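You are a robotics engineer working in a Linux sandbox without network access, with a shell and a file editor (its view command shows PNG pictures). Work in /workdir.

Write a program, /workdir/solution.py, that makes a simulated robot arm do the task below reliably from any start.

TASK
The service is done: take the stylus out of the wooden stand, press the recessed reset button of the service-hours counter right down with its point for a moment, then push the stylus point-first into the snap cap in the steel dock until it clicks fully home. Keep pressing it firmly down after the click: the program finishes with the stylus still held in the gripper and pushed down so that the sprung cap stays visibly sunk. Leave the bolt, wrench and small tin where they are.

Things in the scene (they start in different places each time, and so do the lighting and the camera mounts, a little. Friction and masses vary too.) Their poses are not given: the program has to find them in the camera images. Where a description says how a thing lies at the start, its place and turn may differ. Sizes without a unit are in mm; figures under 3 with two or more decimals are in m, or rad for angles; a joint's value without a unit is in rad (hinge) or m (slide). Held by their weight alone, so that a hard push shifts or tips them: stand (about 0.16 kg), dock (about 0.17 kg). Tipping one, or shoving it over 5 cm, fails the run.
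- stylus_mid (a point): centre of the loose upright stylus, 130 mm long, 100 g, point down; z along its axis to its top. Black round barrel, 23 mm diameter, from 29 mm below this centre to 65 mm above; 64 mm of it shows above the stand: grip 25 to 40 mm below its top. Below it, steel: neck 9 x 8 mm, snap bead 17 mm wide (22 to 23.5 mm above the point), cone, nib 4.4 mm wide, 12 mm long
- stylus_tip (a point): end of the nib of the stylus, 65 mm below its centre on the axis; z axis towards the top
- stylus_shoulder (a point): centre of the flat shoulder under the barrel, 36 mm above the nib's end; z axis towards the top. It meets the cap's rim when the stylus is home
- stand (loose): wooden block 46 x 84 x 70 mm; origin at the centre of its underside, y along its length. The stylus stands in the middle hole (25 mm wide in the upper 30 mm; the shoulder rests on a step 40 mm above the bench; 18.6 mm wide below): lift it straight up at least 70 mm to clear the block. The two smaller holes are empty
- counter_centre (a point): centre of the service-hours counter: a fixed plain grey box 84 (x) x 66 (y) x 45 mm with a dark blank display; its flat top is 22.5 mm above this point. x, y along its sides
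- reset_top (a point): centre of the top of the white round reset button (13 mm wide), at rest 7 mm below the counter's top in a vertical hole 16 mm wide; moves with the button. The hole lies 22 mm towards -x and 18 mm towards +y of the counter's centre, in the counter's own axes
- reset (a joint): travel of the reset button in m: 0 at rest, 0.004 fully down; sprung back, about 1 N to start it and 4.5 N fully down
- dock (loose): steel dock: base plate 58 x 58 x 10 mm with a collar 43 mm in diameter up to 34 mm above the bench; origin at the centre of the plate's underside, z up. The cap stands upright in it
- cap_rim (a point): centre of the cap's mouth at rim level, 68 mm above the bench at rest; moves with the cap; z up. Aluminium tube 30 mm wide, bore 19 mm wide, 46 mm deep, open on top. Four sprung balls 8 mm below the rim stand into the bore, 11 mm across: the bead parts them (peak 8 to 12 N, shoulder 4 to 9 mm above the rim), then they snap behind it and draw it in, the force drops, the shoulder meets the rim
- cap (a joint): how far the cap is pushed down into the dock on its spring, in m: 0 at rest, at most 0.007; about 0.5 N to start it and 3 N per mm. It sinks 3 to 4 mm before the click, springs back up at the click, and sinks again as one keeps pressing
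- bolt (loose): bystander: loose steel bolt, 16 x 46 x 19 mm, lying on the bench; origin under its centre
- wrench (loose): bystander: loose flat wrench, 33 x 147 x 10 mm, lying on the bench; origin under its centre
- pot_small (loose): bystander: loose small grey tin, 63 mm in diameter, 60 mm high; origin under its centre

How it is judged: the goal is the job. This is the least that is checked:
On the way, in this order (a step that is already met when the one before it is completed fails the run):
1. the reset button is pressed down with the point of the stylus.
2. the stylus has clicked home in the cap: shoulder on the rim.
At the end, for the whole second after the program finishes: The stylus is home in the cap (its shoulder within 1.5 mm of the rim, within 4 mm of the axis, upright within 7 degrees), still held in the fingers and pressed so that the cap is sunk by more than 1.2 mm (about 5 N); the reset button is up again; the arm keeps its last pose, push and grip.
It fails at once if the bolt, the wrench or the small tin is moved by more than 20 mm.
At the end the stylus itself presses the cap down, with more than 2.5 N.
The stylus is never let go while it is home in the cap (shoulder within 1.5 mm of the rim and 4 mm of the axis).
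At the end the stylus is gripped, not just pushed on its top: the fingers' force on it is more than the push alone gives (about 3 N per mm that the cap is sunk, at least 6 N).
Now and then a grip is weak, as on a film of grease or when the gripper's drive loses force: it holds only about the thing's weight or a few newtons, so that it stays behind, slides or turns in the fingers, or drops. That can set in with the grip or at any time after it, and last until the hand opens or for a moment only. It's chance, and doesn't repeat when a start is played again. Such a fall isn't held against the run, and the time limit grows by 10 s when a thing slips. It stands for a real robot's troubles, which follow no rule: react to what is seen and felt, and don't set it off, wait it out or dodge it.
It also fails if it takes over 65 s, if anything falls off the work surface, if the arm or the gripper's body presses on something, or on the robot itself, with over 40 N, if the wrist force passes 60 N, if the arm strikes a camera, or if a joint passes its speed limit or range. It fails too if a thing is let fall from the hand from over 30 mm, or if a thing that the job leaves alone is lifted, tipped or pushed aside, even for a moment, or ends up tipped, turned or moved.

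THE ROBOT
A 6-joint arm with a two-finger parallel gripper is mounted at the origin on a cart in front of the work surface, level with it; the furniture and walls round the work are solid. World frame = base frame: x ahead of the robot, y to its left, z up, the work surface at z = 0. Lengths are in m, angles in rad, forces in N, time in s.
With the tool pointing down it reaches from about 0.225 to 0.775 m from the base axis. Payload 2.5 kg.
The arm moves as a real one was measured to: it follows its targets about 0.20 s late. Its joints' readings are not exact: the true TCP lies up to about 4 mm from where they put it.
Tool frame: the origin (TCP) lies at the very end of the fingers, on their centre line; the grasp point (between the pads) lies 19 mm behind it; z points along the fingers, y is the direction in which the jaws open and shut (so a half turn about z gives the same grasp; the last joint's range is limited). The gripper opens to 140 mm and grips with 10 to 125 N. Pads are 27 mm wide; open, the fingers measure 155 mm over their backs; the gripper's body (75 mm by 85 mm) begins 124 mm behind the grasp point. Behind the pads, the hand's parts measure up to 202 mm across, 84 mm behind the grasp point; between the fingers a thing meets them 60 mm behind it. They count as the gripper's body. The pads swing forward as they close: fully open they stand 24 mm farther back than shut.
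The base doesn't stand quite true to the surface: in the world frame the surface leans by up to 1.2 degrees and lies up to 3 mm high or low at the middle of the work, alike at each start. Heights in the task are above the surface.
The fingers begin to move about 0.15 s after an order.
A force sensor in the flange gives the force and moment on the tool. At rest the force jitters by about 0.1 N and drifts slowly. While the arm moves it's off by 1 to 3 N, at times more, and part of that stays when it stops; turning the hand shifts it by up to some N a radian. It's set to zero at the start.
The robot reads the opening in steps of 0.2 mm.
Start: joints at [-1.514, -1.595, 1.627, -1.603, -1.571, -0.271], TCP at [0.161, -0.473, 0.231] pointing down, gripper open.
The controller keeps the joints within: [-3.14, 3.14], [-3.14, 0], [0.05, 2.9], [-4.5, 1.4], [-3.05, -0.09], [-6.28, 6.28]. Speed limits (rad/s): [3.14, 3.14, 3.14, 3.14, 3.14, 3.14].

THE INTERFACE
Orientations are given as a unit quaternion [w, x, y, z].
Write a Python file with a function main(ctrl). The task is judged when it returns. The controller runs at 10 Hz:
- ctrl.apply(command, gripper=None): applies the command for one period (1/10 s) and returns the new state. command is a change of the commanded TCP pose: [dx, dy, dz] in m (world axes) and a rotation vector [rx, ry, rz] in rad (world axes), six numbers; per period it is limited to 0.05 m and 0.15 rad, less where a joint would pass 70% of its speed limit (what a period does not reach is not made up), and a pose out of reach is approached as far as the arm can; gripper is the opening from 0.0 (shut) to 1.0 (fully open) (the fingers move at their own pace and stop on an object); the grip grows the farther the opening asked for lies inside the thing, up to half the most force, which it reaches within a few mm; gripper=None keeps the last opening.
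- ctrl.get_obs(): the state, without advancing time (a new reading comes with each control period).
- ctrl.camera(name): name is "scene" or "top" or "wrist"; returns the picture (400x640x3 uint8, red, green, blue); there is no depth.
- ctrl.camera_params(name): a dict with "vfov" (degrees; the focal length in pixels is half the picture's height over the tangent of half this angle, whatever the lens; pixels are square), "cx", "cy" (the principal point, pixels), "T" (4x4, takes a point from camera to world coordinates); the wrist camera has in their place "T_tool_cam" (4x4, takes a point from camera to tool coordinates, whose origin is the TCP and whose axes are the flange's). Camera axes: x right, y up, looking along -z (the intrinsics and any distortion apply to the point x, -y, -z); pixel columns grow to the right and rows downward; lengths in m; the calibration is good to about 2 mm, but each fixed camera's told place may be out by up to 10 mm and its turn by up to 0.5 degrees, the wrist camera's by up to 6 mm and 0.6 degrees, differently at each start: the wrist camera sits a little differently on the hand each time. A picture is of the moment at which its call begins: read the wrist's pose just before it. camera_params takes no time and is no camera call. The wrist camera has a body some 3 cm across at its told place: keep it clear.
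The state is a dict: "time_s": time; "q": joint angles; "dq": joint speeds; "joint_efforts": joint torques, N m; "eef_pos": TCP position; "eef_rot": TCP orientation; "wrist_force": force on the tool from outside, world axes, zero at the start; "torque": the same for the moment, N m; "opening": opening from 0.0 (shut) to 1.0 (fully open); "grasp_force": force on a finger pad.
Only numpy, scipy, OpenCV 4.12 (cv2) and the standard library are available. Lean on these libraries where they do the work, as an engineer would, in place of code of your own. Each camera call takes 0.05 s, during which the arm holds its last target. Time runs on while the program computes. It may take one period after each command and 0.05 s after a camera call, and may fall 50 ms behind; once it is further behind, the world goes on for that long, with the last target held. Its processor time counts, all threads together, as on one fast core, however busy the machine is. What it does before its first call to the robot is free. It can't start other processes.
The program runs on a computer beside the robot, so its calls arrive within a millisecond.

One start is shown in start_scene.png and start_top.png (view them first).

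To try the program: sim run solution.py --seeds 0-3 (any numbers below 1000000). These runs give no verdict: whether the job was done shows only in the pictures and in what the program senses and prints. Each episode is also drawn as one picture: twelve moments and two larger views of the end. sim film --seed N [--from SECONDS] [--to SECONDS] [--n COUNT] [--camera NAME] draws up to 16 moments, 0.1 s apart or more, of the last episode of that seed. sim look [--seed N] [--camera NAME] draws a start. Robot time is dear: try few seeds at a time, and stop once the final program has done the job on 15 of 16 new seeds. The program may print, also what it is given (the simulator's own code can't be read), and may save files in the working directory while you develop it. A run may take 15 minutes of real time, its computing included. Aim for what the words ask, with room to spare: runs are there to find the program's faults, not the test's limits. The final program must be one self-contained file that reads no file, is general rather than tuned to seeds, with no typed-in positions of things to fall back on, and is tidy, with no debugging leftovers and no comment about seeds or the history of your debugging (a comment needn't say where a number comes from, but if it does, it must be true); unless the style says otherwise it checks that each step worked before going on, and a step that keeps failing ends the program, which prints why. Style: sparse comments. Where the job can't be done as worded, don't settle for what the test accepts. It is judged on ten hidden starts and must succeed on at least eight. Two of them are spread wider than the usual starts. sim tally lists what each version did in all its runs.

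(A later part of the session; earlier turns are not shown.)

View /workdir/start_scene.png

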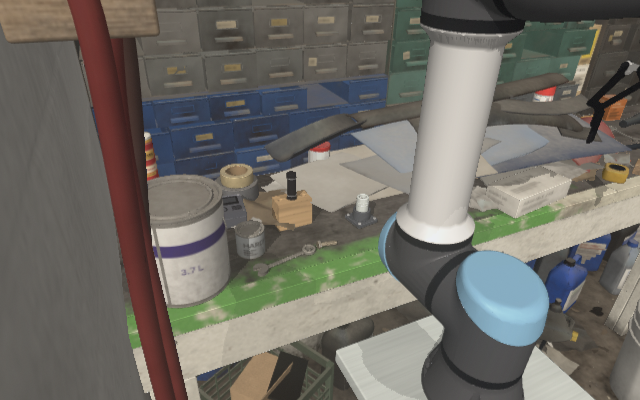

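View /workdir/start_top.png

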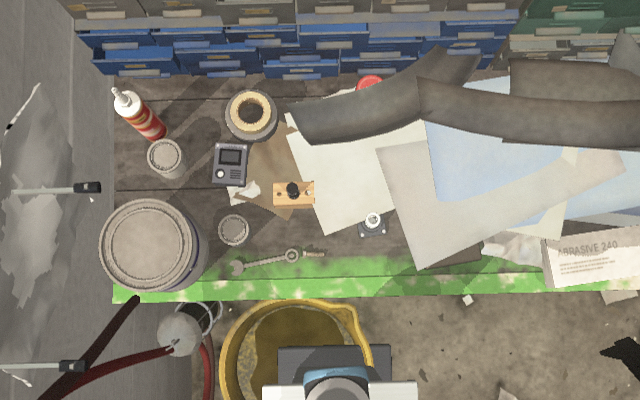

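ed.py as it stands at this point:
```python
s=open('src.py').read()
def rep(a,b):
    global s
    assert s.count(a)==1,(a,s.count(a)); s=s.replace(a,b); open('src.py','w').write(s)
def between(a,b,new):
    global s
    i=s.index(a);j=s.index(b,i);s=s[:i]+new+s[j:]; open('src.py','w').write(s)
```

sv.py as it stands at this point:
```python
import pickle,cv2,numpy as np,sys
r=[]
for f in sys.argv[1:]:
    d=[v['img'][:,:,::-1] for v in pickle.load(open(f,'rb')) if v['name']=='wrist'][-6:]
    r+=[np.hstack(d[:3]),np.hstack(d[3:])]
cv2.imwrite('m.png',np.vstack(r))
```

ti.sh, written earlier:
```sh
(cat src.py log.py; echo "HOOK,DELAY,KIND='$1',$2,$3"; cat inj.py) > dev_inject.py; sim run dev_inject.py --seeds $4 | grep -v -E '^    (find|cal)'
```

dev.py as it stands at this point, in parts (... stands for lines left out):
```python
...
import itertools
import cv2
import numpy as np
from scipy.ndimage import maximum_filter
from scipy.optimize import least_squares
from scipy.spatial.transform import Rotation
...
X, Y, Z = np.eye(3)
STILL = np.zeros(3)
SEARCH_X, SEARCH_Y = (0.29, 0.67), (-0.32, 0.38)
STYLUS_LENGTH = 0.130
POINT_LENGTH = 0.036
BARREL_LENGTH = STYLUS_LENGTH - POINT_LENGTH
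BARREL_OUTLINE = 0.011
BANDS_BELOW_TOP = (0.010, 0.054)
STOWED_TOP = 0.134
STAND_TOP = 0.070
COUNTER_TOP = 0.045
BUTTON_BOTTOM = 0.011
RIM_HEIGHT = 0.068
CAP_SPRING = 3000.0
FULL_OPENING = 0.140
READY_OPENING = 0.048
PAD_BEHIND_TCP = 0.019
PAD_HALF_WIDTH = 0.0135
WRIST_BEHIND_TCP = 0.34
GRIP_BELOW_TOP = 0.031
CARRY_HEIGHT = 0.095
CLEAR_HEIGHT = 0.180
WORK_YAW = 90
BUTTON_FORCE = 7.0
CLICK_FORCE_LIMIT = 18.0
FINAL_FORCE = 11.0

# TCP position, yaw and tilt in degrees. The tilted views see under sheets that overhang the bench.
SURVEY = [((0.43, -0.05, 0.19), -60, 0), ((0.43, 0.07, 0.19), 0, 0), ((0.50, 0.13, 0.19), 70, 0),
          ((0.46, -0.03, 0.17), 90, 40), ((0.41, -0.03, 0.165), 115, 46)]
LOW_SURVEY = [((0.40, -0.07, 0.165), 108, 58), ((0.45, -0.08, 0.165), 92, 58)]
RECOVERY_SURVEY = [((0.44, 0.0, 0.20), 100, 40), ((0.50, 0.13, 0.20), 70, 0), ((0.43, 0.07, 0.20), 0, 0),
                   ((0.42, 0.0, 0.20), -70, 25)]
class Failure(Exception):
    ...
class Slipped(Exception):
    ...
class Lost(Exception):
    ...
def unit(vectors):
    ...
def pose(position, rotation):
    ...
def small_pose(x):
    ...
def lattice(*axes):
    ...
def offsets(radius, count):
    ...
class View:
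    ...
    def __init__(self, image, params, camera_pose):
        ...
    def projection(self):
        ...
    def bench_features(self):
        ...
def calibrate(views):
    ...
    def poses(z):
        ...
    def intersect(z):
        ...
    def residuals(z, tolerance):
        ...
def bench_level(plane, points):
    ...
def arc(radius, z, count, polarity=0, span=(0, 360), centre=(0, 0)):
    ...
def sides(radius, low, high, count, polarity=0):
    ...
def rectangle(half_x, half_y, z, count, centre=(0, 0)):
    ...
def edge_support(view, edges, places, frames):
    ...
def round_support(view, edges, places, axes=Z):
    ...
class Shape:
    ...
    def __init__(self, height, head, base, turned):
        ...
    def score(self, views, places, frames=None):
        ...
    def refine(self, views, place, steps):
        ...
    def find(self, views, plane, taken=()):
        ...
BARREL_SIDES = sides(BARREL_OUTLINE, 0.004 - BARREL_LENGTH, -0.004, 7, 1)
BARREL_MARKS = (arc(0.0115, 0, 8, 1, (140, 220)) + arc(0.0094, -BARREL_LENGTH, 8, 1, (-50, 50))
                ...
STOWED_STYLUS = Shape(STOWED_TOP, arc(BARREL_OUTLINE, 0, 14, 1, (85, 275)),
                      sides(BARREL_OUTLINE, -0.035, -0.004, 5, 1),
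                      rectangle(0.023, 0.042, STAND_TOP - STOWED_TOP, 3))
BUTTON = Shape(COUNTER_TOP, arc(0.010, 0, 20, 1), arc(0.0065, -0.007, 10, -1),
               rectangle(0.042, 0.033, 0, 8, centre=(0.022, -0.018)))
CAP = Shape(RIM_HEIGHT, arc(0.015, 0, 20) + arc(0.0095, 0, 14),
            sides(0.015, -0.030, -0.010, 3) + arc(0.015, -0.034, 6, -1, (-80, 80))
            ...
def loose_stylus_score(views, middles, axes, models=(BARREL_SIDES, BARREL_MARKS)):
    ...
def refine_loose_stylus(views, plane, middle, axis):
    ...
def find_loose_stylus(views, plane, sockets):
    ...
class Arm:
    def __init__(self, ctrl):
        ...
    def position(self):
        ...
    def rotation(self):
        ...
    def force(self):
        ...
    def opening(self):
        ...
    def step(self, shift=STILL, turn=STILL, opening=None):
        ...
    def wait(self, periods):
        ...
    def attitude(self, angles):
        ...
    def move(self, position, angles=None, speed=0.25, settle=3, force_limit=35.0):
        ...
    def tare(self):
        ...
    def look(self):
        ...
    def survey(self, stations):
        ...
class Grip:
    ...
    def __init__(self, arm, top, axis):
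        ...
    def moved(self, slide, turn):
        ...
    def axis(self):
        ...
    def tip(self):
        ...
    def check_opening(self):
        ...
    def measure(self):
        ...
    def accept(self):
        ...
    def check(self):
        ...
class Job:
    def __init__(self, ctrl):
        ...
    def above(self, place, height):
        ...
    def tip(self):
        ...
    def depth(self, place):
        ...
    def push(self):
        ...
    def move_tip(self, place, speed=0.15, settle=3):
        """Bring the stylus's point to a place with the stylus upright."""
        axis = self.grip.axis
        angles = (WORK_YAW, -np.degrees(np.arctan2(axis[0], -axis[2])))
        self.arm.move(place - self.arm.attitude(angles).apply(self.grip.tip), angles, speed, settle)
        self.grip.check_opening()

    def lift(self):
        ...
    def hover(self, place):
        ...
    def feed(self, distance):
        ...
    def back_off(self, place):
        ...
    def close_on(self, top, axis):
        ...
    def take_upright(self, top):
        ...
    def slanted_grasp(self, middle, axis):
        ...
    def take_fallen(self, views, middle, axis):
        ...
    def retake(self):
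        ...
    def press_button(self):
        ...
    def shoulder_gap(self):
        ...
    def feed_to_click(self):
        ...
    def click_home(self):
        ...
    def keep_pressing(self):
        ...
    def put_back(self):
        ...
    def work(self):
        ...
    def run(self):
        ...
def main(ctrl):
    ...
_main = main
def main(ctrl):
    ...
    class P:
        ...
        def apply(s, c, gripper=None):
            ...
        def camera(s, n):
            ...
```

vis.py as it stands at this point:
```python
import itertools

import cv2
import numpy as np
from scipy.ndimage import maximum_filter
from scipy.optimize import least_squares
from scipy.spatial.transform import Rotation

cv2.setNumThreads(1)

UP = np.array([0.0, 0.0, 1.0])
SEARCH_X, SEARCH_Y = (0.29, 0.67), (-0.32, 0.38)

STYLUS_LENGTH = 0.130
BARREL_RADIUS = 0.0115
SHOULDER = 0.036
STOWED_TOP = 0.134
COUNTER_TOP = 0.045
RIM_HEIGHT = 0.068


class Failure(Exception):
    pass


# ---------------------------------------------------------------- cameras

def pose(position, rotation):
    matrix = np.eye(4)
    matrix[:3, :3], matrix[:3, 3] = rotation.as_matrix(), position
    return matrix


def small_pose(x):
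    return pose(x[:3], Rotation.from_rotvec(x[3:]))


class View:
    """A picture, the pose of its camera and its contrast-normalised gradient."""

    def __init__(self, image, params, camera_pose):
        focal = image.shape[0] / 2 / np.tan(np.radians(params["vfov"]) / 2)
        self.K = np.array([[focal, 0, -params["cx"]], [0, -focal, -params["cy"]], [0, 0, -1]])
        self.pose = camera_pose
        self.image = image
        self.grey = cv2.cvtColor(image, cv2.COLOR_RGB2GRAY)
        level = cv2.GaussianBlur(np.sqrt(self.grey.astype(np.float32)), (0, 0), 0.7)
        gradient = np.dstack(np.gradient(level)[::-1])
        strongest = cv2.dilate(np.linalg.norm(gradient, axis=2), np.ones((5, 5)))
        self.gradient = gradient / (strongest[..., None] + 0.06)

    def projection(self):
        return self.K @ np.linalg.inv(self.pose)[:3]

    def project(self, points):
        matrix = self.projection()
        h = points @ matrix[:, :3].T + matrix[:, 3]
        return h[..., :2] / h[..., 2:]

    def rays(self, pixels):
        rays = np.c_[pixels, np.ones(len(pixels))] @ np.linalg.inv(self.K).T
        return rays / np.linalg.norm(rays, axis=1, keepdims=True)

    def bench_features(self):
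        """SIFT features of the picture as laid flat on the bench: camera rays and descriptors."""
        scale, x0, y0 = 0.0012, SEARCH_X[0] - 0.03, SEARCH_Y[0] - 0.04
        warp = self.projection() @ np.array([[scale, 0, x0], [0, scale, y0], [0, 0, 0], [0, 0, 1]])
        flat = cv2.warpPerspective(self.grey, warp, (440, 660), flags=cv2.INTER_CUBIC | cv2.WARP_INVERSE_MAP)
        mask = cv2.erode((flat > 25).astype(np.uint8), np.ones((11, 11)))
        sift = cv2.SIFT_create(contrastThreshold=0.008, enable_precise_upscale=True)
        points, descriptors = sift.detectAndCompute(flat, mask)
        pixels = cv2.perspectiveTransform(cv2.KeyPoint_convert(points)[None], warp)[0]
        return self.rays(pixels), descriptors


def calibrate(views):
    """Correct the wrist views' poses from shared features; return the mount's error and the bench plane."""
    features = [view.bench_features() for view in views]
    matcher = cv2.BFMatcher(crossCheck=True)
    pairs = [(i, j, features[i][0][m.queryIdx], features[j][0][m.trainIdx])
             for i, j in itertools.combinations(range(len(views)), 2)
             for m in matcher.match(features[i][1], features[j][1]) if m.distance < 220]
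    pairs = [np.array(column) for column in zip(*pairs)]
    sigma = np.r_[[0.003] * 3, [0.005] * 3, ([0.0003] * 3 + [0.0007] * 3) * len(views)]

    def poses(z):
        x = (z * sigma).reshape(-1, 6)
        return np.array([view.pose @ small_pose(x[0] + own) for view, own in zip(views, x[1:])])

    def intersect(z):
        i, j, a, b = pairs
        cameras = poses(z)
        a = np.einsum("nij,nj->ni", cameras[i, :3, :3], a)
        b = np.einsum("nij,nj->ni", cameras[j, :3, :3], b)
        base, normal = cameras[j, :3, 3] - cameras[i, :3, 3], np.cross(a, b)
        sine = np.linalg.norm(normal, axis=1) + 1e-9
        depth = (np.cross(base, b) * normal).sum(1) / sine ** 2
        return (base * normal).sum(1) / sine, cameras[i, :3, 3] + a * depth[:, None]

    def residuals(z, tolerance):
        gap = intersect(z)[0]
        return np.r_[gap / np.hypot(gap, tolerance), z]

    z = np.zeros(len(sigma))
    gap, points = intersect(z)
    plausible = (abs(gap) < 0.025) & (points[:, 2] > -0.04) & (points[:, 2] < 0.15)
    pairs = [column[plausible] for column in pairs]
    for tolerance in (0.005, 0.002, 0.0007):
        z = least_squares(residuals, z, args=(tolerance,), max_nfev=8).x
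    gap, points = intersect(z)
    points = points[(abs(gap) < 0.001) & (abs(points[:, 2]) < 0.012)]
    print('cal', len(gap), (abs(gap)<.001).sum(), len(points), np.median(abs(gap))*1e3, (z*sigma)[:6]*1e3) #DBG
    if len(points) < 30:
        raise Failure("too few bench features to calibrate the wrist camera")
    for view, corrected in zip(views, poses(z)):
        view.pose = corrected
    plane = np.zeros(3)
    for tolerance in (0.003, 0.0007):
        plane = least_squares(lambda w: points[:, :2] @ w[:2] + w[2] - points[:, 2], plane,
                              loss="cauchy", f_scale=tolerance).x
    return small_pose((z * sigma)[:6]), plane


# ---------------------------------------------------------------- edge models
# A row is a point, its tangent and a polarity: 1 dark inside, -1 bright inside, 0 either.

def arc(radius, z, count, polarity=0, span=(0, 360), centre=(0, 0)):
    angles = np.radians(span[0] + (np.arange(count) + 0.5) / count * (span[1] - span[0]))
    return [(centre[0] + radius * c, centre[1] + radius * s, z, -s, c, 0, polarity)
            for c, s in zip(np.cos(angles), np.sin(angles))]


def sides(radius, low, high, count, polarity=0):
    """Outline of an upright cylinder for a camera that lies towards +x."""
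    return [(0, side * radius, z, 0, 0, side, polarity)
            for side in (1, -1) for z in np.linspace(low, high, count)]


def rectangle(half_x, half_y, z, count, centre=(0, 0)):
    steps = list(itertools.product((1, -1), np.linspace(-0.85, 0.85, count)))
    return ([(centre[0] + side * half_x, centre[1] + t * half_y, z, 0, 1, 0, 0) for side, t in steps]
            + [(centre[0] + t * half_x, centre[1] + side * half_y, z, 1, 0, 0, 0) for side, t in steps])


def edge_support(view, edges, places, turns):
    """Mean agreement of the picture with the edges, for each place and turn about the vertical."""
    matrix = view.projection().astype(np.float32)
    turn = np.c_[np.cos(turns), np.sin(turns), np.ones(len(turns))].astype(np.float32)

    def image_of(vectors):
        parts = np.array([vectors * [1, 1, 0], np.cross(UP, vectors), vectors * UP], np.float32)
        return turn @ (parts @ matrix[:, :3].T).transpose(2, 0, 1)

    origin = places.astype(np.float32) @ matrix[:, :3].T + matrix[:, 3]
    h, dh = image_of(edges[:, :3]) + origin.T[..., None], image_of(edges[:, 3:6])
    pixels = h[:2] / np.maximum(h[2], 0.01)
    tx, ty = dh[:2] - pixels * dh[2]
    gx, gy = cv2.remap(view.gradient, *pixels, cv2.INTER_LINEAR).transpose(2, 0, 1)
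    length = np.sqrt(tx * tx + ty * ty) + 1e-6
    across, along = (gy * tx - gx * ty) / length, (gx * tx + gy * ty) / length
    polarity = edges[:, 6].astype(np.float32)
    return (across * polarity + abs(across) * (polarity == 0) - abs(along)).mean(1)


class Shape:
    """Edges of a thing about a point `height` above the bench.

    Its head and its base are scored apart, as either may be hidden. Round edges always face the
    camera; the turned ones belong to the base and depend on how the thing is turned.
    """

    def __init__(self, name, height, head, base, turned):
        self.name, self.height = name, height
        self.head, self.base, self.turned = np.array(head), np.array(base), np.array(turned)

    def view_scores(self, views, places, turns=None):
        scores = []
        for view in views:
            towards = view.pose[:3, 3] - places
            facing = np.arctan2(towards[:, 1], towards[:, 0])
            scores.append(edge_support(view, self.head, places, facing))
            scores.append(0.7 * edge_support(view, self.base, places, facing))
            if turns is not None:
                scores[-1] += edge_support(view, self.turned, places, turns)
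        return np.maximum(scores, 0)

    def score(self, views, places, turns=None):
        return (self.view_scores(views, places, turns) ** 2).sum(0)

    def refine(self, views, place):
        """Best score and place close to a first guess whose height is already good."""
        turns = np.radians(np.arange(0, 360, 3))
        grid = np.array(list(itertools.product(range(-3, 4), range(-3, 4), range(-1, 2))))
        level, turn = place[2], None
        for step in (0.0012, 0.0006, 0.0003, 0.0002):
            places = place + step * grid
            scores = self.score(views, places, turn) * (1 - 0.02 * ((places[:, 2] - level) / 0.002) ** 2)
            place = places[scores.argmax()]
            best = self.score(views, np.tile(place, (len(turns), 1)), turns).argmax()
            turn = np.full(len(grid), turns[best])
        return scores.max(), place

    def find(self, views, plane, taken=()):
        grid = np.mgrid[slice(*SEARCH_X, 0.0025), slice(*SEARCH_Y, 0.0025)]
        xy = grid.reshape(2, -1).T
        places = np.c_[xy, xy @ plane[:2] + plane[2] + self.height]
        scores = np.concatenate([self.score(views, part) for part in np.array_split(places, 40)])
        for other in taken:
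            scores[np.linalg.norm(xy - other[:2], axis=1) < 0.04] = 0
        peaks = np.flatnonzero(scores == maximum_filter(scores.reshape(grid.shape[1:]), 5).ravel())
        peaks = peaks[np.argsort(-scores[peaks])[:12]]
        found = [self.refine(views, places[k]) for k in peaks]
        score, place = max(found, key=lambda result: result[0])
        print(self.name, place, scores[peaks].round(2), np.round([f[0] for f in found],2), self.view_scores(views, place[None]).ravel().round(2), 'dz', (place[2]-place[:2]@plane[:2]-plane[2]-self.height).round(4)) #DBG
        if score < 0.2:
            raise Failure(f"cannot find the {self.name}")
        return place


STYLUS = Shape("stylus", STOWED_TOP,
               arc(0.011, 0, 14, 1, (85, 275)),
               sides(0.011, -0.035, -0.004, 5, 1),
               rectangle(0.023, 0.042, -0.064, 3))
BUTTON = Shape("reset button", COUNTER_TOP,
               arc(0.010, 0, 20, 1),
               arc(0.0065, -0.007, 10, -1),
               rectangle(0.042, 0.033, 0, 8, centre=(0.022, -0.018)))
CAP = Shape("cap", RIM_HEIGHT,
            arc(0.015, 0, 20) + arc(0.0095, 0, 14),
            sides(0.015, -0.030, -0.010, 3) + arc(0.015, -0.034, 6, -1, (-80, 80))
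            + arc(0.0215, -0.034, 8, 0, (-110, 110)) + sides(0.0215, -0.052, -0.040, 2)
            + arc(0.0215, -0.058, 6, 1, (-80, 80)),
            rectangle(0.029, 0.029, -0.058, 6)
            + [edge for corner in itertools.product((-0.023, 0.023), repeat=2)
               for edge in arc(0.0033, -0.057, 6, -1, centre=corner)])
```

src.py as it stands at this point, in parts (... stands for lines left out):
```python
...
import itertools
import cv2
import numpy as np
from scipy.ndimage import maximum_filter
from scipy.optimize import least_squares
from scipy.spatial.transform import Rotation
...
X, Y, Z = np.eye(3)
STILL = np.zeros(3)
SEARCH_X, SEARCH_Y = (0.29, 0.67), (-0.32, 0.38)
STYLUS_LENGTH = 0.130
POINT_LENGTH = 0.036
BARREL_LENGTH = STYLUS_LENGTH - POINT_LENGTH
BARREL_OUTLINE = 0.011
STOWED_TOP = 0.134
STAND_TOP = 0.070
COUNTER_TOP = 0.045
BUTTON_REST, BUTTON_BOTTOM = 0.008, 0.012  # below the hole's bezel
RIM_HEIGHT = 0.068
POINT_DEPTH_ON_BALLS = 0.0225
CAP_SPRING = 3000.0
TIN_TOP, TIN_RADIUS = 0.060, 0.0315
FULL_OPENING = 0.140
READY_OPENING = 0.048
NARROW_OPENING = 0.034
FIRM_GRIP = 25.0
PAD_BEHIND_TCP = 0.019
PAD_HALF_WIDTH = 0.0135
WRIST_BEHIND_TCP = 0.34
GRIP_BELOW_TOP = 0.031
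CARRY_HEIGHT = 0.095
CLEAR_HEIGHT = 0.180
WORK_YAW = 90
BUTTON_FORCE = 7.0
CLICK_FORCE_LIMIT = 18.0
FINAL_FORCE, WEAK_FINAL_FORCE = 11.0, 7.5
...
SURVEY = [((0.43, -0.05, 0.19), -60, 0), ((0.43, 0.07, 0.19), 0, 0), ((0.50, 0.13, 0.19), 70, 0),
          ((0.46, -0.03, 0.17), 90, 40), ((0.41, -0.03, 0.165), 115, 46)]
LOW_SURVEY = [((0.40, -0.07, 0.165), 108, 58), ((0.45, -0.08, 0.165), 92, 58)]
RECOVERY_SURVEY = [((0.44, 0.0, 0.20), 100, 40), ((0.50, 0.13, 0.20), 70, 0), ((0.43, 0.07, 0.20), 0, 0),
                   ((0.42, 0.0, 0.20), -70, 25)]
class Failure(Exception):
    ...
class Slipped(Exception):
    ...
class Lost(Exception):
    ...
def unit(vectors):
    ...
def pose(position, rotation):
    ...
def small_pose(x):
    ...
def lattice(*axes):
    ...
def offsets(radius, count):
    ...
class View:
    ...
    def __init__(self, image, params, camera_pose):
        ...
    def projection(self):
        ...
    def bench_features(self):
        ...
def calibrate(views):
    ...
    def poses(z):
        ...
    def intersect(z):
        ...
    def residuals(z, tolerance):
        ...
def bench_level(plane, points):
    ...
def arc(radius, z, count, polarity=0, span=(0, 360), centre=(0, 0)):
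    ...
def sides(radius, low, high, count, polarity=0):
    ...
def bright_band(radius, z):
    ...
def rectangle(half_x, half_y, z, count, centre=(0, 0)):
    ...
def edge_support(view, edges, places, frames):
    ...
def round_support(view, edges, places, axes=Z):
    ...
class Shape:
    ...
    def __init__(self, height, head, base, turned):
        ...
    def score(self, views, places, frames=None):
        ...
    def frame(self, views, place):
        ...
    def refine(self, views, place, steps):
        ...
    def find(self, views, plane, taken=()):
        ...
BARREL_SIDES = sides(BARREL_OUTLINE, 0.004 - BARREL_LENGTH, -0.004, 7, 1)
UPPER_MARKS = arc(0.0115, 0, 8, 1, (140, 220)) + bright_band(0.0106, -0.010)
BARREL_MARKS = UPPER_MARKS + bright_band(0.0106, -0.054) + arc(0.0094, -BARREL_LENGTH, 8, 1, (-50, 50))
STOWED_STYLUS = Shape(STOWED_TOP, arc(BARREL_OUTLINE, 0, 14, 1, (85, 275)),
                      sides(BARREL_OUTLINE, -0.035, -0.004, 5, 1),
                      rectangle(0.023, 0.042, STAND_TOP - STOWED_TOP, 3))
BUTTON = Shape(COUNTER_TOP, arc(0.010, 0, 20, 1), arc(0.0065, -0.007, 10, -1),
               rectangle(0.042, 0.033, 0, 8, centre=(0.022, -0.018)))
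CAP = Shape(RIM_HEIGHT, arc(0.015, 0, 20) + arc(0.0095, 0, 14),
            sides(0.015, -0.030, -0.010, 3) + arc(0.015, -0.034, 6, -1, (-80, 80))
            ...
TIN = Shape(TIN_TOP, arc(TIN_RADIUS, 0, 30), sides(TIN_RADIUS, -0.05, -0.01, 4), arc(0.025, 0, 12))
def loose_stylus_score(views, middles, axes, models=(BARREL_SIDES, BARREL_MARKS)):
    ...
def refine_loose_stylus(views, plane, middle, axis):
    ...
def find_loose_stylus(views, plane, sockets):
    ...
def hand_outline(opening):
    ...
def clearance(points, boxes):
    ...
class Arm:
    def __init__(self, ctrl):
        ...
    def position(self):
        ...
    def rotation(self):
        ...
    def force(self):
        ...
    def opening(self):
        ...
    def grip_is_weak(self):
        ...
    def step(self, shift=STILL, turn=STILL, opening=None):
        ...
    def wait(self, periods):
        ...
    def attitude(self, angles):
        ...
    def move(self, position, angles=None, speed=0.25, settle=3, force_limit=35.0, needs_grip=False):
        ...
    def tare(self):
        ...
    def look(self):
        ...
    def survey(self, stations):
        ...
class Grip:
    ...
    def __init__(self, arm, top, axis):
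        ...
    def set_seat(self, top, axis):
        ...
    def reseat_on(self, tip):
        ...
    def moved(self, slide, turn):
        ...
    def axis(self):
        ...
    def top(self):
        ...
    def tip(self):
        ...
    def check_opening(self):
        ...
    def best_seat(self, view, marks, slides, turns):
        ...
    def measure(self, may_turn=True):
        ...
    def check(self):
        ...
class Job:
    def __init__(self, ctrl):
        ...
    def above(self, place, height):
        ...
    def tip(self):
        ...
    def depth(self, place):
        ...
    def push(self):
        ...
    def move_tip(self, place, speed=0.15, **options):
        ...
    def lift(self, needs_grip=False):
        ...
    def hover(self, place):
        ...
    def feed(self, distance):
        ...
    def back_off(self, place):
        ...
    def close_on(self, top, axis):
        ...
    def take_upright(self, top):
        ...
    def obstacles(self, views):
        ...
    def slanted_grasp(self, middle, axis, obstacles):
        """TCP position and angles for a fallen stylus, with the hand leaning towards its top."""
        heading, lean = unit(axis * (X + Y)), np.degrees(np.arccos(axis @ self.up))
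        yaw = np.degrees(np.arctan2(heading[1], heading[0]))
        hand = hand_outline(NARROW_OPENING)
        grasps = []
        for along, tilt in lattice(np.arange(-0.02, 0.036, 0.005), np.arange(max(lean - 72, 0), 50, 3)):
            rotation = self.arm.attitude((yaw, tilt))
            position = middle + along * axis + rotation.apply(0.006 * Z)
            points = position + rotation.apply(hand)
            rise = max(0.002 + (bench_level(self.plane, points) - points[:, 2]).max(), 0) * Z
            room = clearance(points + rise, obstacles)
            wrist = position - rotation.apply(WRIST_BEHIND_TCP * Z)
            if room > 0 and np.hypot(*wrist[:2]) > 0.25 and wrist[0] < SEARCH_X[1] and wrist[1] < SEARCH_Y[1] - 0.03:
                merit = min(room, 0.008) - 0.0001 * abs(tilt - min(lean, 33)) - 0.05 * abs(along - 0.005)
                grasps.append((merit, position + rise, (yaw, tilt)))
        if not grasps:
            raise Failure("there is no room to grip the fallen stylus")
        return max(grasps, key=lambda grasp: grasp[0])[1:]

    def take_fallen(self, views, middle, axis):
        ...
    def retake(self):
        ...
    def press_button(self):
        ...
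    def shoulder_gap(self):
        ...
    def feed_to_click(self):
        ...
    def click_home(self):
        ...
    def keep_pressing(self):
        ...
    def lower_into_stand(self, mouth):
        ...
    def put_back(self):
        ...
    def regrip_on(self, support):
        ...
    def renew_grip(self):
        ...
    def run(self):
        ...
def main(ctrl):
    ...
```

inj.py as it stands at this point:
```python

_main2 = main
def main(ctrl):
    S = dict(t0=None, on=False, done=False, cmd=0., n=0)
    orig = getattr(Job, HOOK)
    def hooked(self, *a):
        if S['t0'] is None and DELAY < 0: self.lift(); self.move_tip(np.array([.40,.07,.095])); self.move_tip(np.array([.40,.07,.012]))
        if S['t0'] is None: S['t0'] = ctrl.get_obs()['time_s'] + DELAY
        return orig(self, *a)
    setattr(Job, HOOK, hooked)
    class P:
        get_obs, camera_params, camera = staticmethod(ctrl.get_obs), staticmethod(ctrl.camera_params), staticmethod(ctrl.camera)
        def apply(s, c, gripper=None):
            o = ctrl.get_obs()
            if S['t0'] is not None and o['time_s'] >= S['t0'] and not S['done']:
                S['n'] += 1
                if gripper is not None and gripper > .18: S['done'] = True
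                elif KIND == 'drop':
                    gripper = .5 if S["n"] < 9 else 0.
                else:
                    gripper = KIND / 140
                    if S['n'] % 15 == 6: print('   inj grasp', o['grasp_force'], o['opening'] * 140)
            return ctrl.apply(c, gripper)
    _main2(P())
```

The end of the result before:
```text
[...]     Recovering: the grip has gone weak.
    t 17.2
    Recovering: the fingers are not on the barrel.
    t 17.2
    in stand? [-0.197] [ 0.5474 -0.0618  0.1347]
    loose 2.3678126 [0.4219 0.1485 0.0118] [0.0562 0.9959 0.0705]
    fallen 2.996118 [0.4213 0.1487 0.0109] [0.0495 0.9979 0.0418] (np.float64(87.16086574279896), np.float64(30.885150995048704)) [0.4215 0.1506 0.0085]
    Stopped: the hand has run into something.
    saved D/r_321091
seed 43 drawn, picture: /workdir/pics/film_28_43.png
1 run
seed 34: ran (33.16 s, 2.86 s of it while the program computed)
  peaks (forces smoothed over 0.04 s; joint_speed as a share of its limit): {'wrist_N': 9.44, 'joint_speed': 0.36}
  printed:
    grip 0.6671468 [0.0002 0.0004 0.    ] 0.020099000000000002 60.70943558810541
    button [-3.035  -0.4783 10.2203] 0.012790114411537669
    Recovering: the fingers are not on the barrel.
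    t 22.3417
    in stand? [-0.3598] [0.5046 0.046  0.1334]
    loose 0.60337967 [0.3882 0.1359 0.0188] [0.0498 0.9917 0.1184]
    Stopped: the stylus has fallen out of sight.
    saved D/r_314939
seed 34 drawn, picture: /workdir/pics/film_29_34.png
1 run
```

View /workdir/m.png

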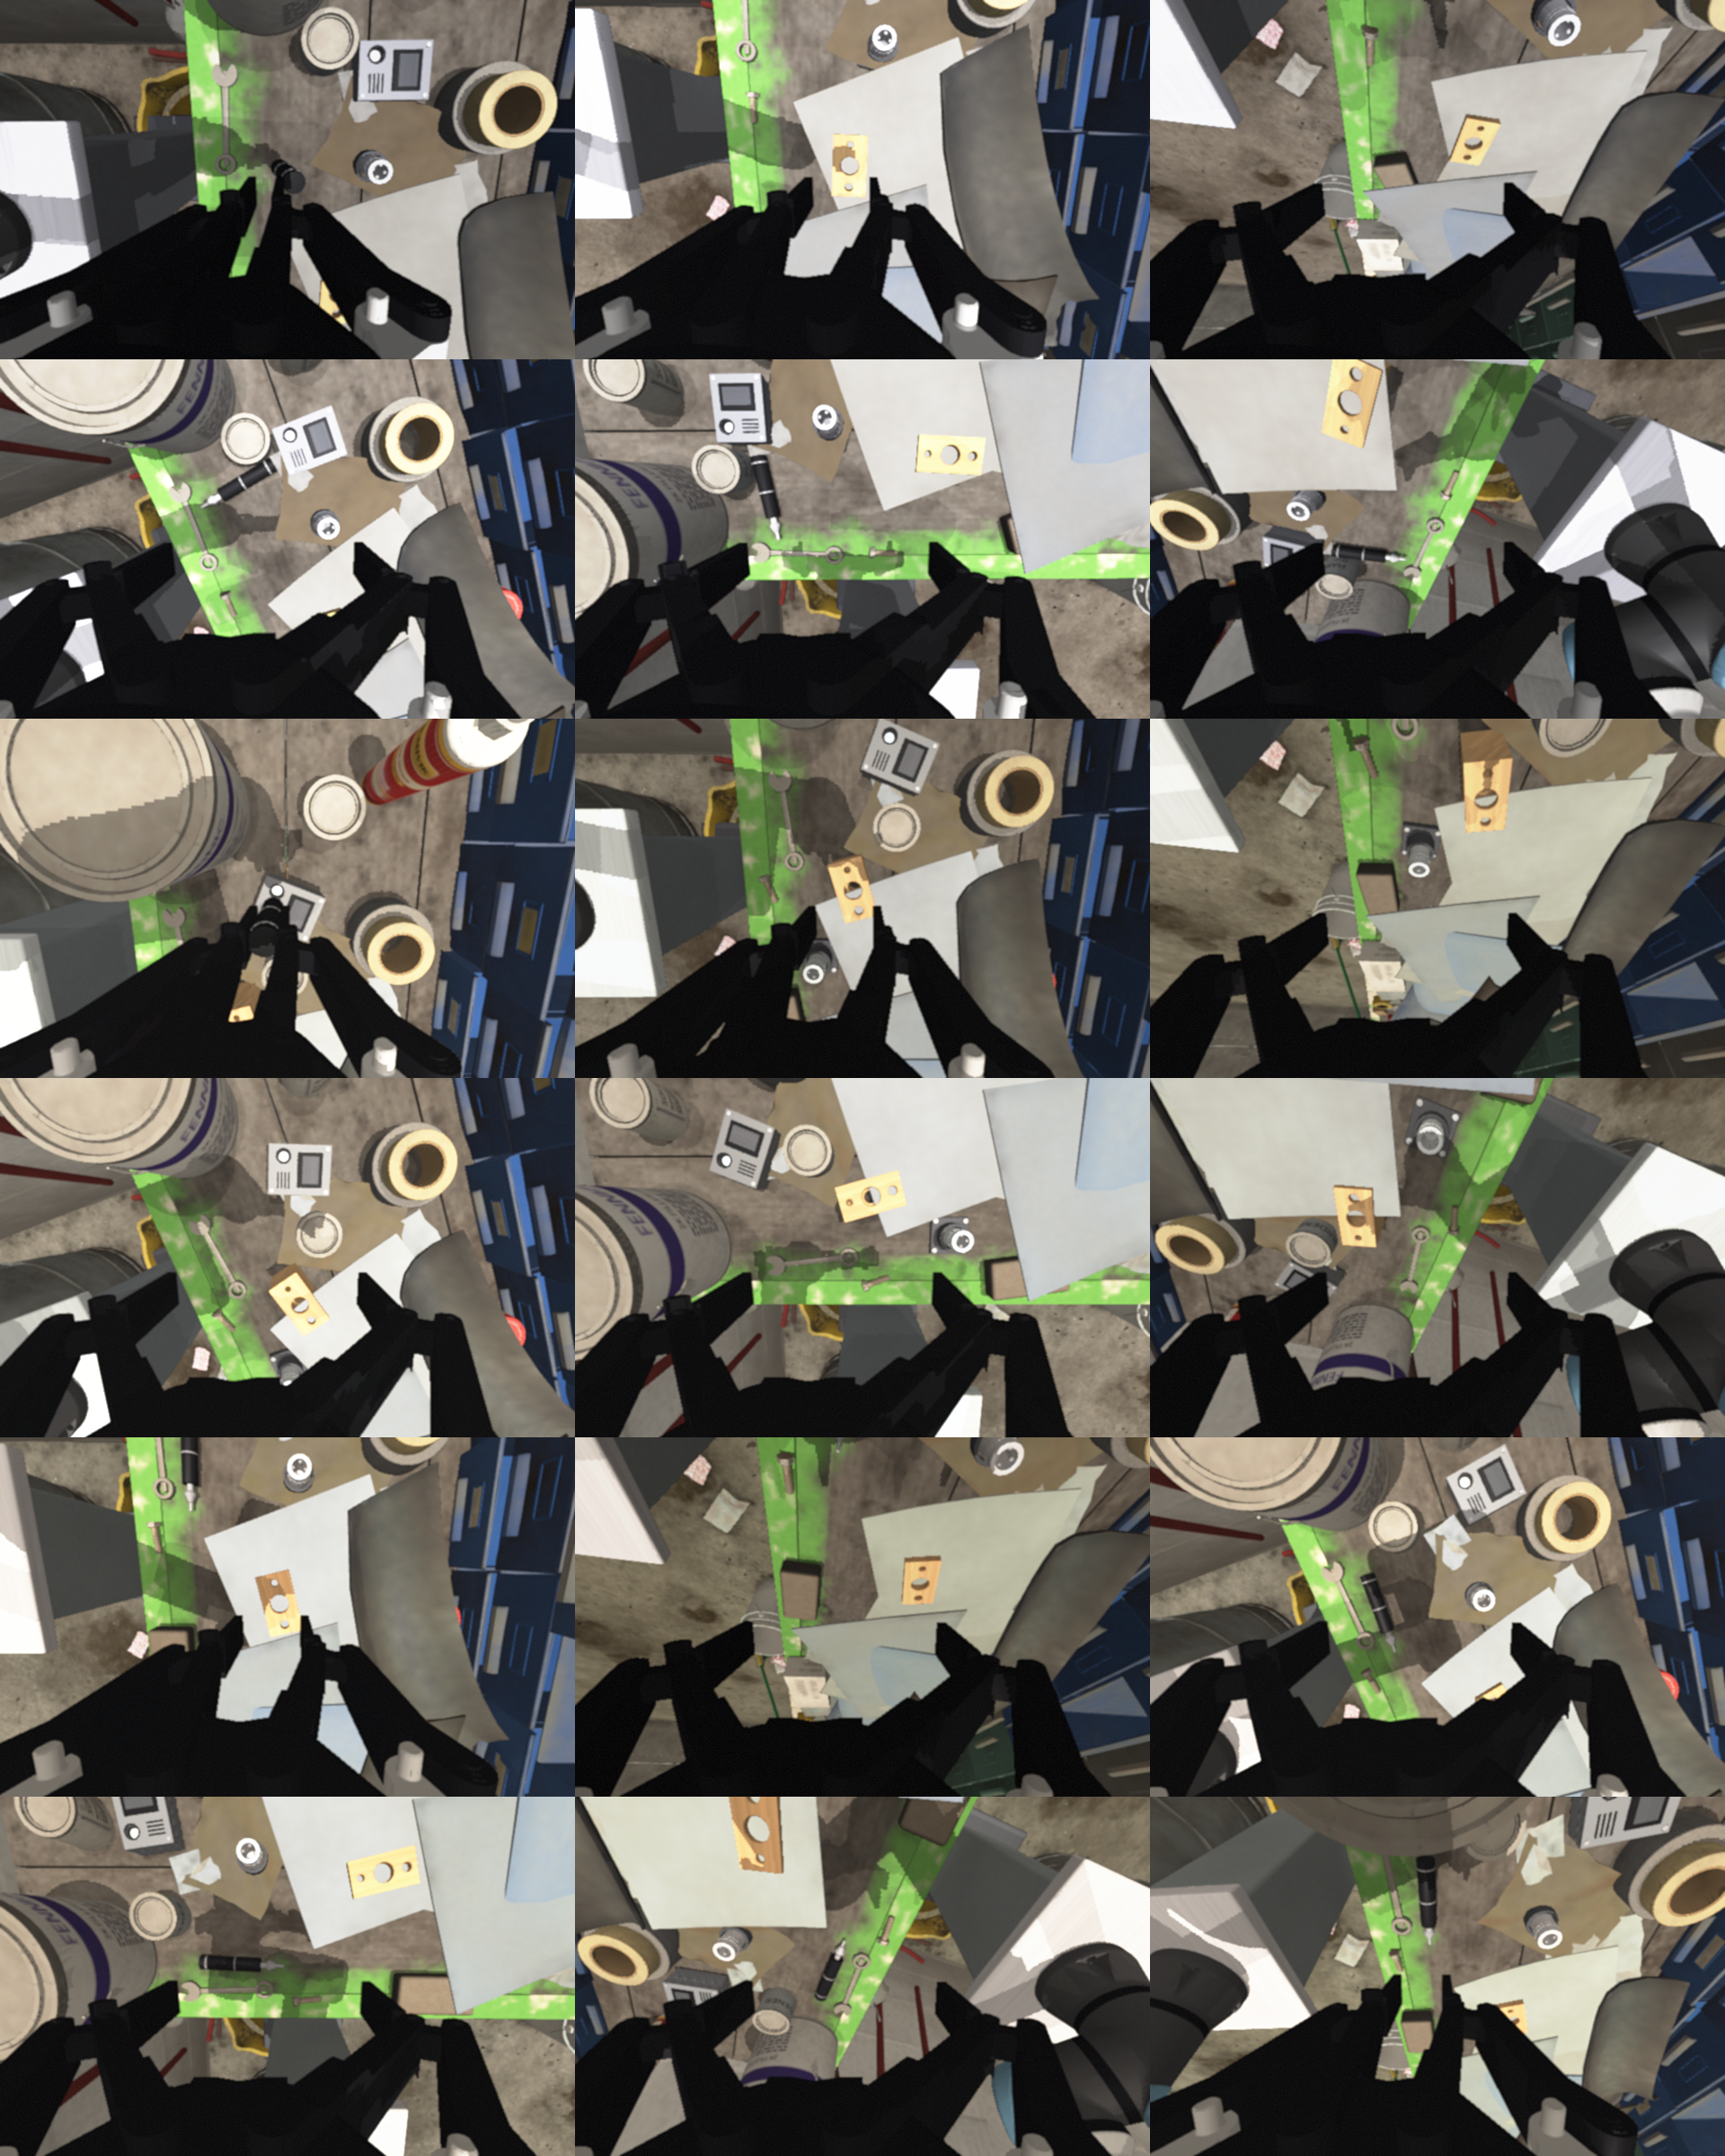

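```bash
cd /workdir; python3 -c "
import pickle,numpy as np
np.set_printoptions(precision=4,suppress=True)
for c,g,o in pickle.load(open('D/r_321091.pkl','rb'))[-1]['trace'][-6:]: print(round(o['time_s'],1),g,o['eef_pos'],o['wrist_force'].round(1),o['torque'])
"
```

View /workdir/pics/film_28_43.png

```text
35.9 None [0.4209 0.1504 0.0484] [-3.4 -4.4  0.8] [ 1.1739 -0.1721 -0.0128]
36.0 None [0.4209 0.1505 0.0456] [-3.7 -4.1  1.1] [ 1.1765 -0.1625 -0.0091]
36.0 None [0.4209 0.1505 0.0428] [-3.5 -3.9  1.1] [ 1.1632 -0.1541  0.0023]
36.1 None [0.421  0.1505 0.04  ] [-3.3 -4.   1.1] [ 1.1708 -0.1571 -0.0052]
36.2 None [0.4212 0.1505 0.0374] [-9.1 -5.9 24.1] [-0.165   0.7451 -0.3125]
36.4 None [0.4226 0.1509 0.0372] [-10.9  -7.   36.6] [-0.8557  0.9988 -0.3376]
```

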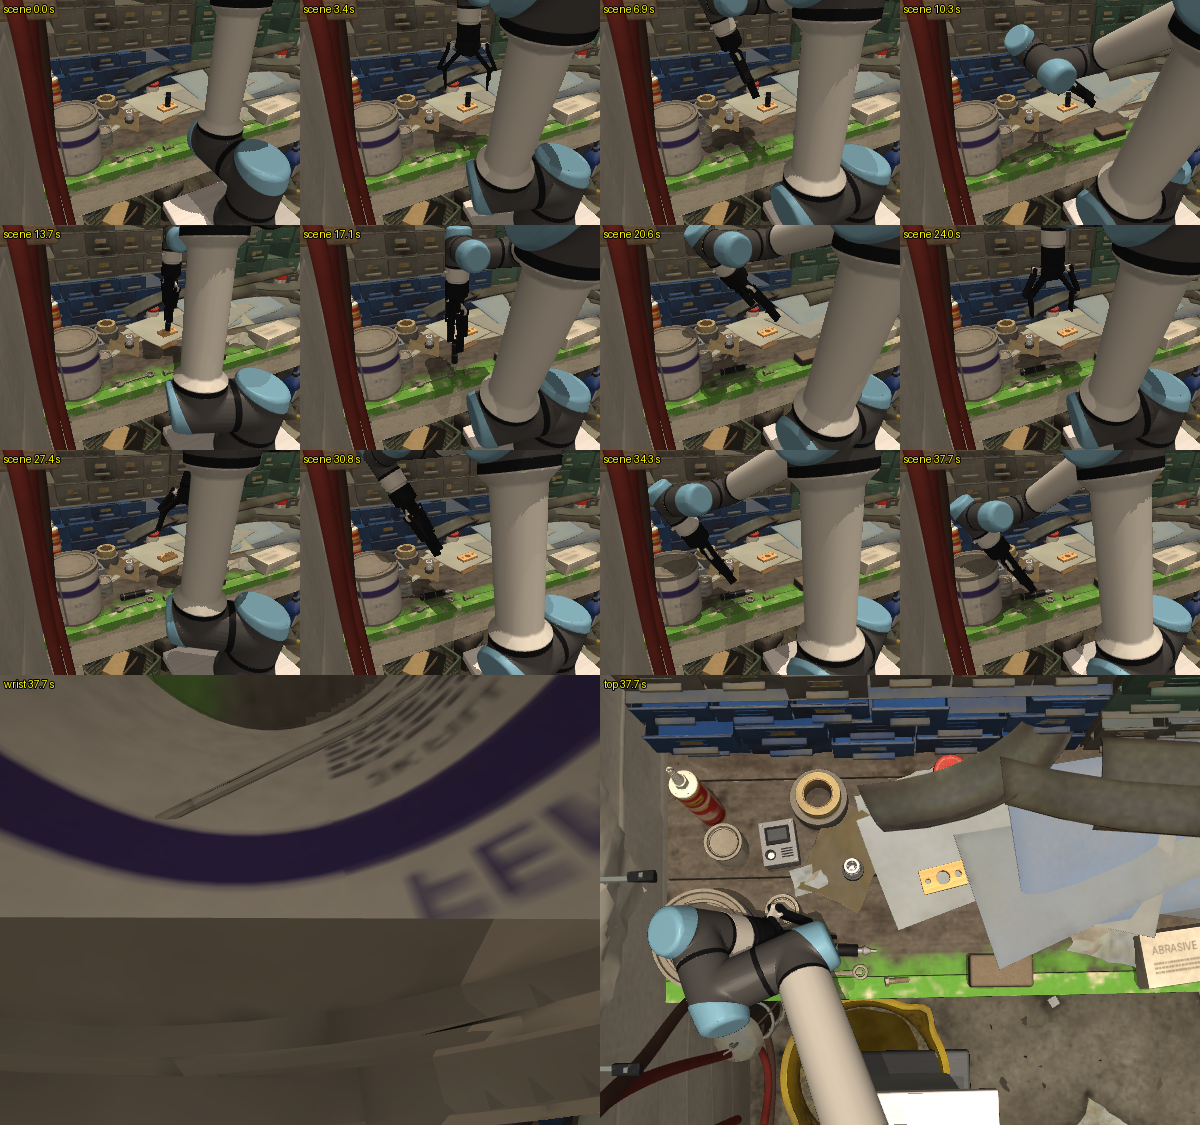

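```bash
cd /workdir; python3 - <<'E'
from ed import *
rep("WORK_YAW = 90\n","WORK_YAW, SLANTED_WORK_YAW = 120, 90\n")
rep("(-0.32, 0.38)\n","(-0.32, 0.38)\nLOW_REACH = (0.67, 0.29)  # beyond this x or y, tall clutter is in the way of a hand at bench level\n")
rep("        angles = (WORK_YAW, -np.degrees(np.arctan2(axis[0], -axis[2])))","        tilt = -np.degrees(np.arctan2(axis[0], -axis[2]))\n        angles = (WORK_YAW if abs(tilt) < 25 else SLANTED_WORK_YAW, tilt)")
rep("wrist[0] < SEARCH_X[1] and wrist[1] < SEARCH_Y[1] - 0.03","(points[:, :2] < LOW_REACH).all()")
E
sed -i 's/self.move_tip(np.array(\[.40,.07,.095\])); self.move_tip(np.array(\[.40,.07,.012\]))/self.arm.move(np.array([.44,.11,.17]),(90,-45)); self.arm.move(np.array([.44,.11,.063]))/' inj.py;  sh ti.sh press_button -1 "'drop'" 43;  python3 sv.py $(ls -t D/*|head -1)
```

View /workdir/m.png

```text
seed 43: ran (57.28 s, 2.88 s of it while the program computed)
  peaks (forces smoothed over 0.04 s; joint_speed as a share of its limit): {'wrist_N': 9.45, 'joint_speed': 0.49}
  printed:
    Gripping anew: the grip is weak.
    grip 0.66329944 [0.0004 0.0004 0.    ] 0.020099000000000002 60.72901821770756
    Recovering: the grip has gone weak.
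    t 17.6417
    Recovering: the fingers are not on the barrel.
    t 17.6417
    in stand? [-0.2669] [ 0.5467 -0.0613  0.1357]
    loose 3.0092127 [0.4413 0.0962 0.0119] [ 0.0113 -0.9994  0.0336]
    fallen 3.9201796 [0.4413 0.0964 0.012 ] [ 0.0108 -0.9999  0.0099] (np.float64(-89.38187035605604), np.float64(32.205554594528465)) [0.4414 0.0946 0.0088]
    grip 0.7943671 [0.0002 0.0002 0.    ] 0.017711 62.11981013417244
    button [-2.1056 -0.8436 10.0204] 0.013452656474752769
    click felt 5.5216735555584275 -1.0928912598673364 0.032177764053331635
    final [-0.8082 -0.8569 10.2222] 0.03960817574383935 -0.00019589067946794523 [ 0.0006 -0.0003 -0.0396]
    Done: reset pressed, stylus home in the cap and held down with 10 N.
    saved D/r_321091b
seed 43 drawn, picture: /workdir/pics/film_30_43.png
1 run
```

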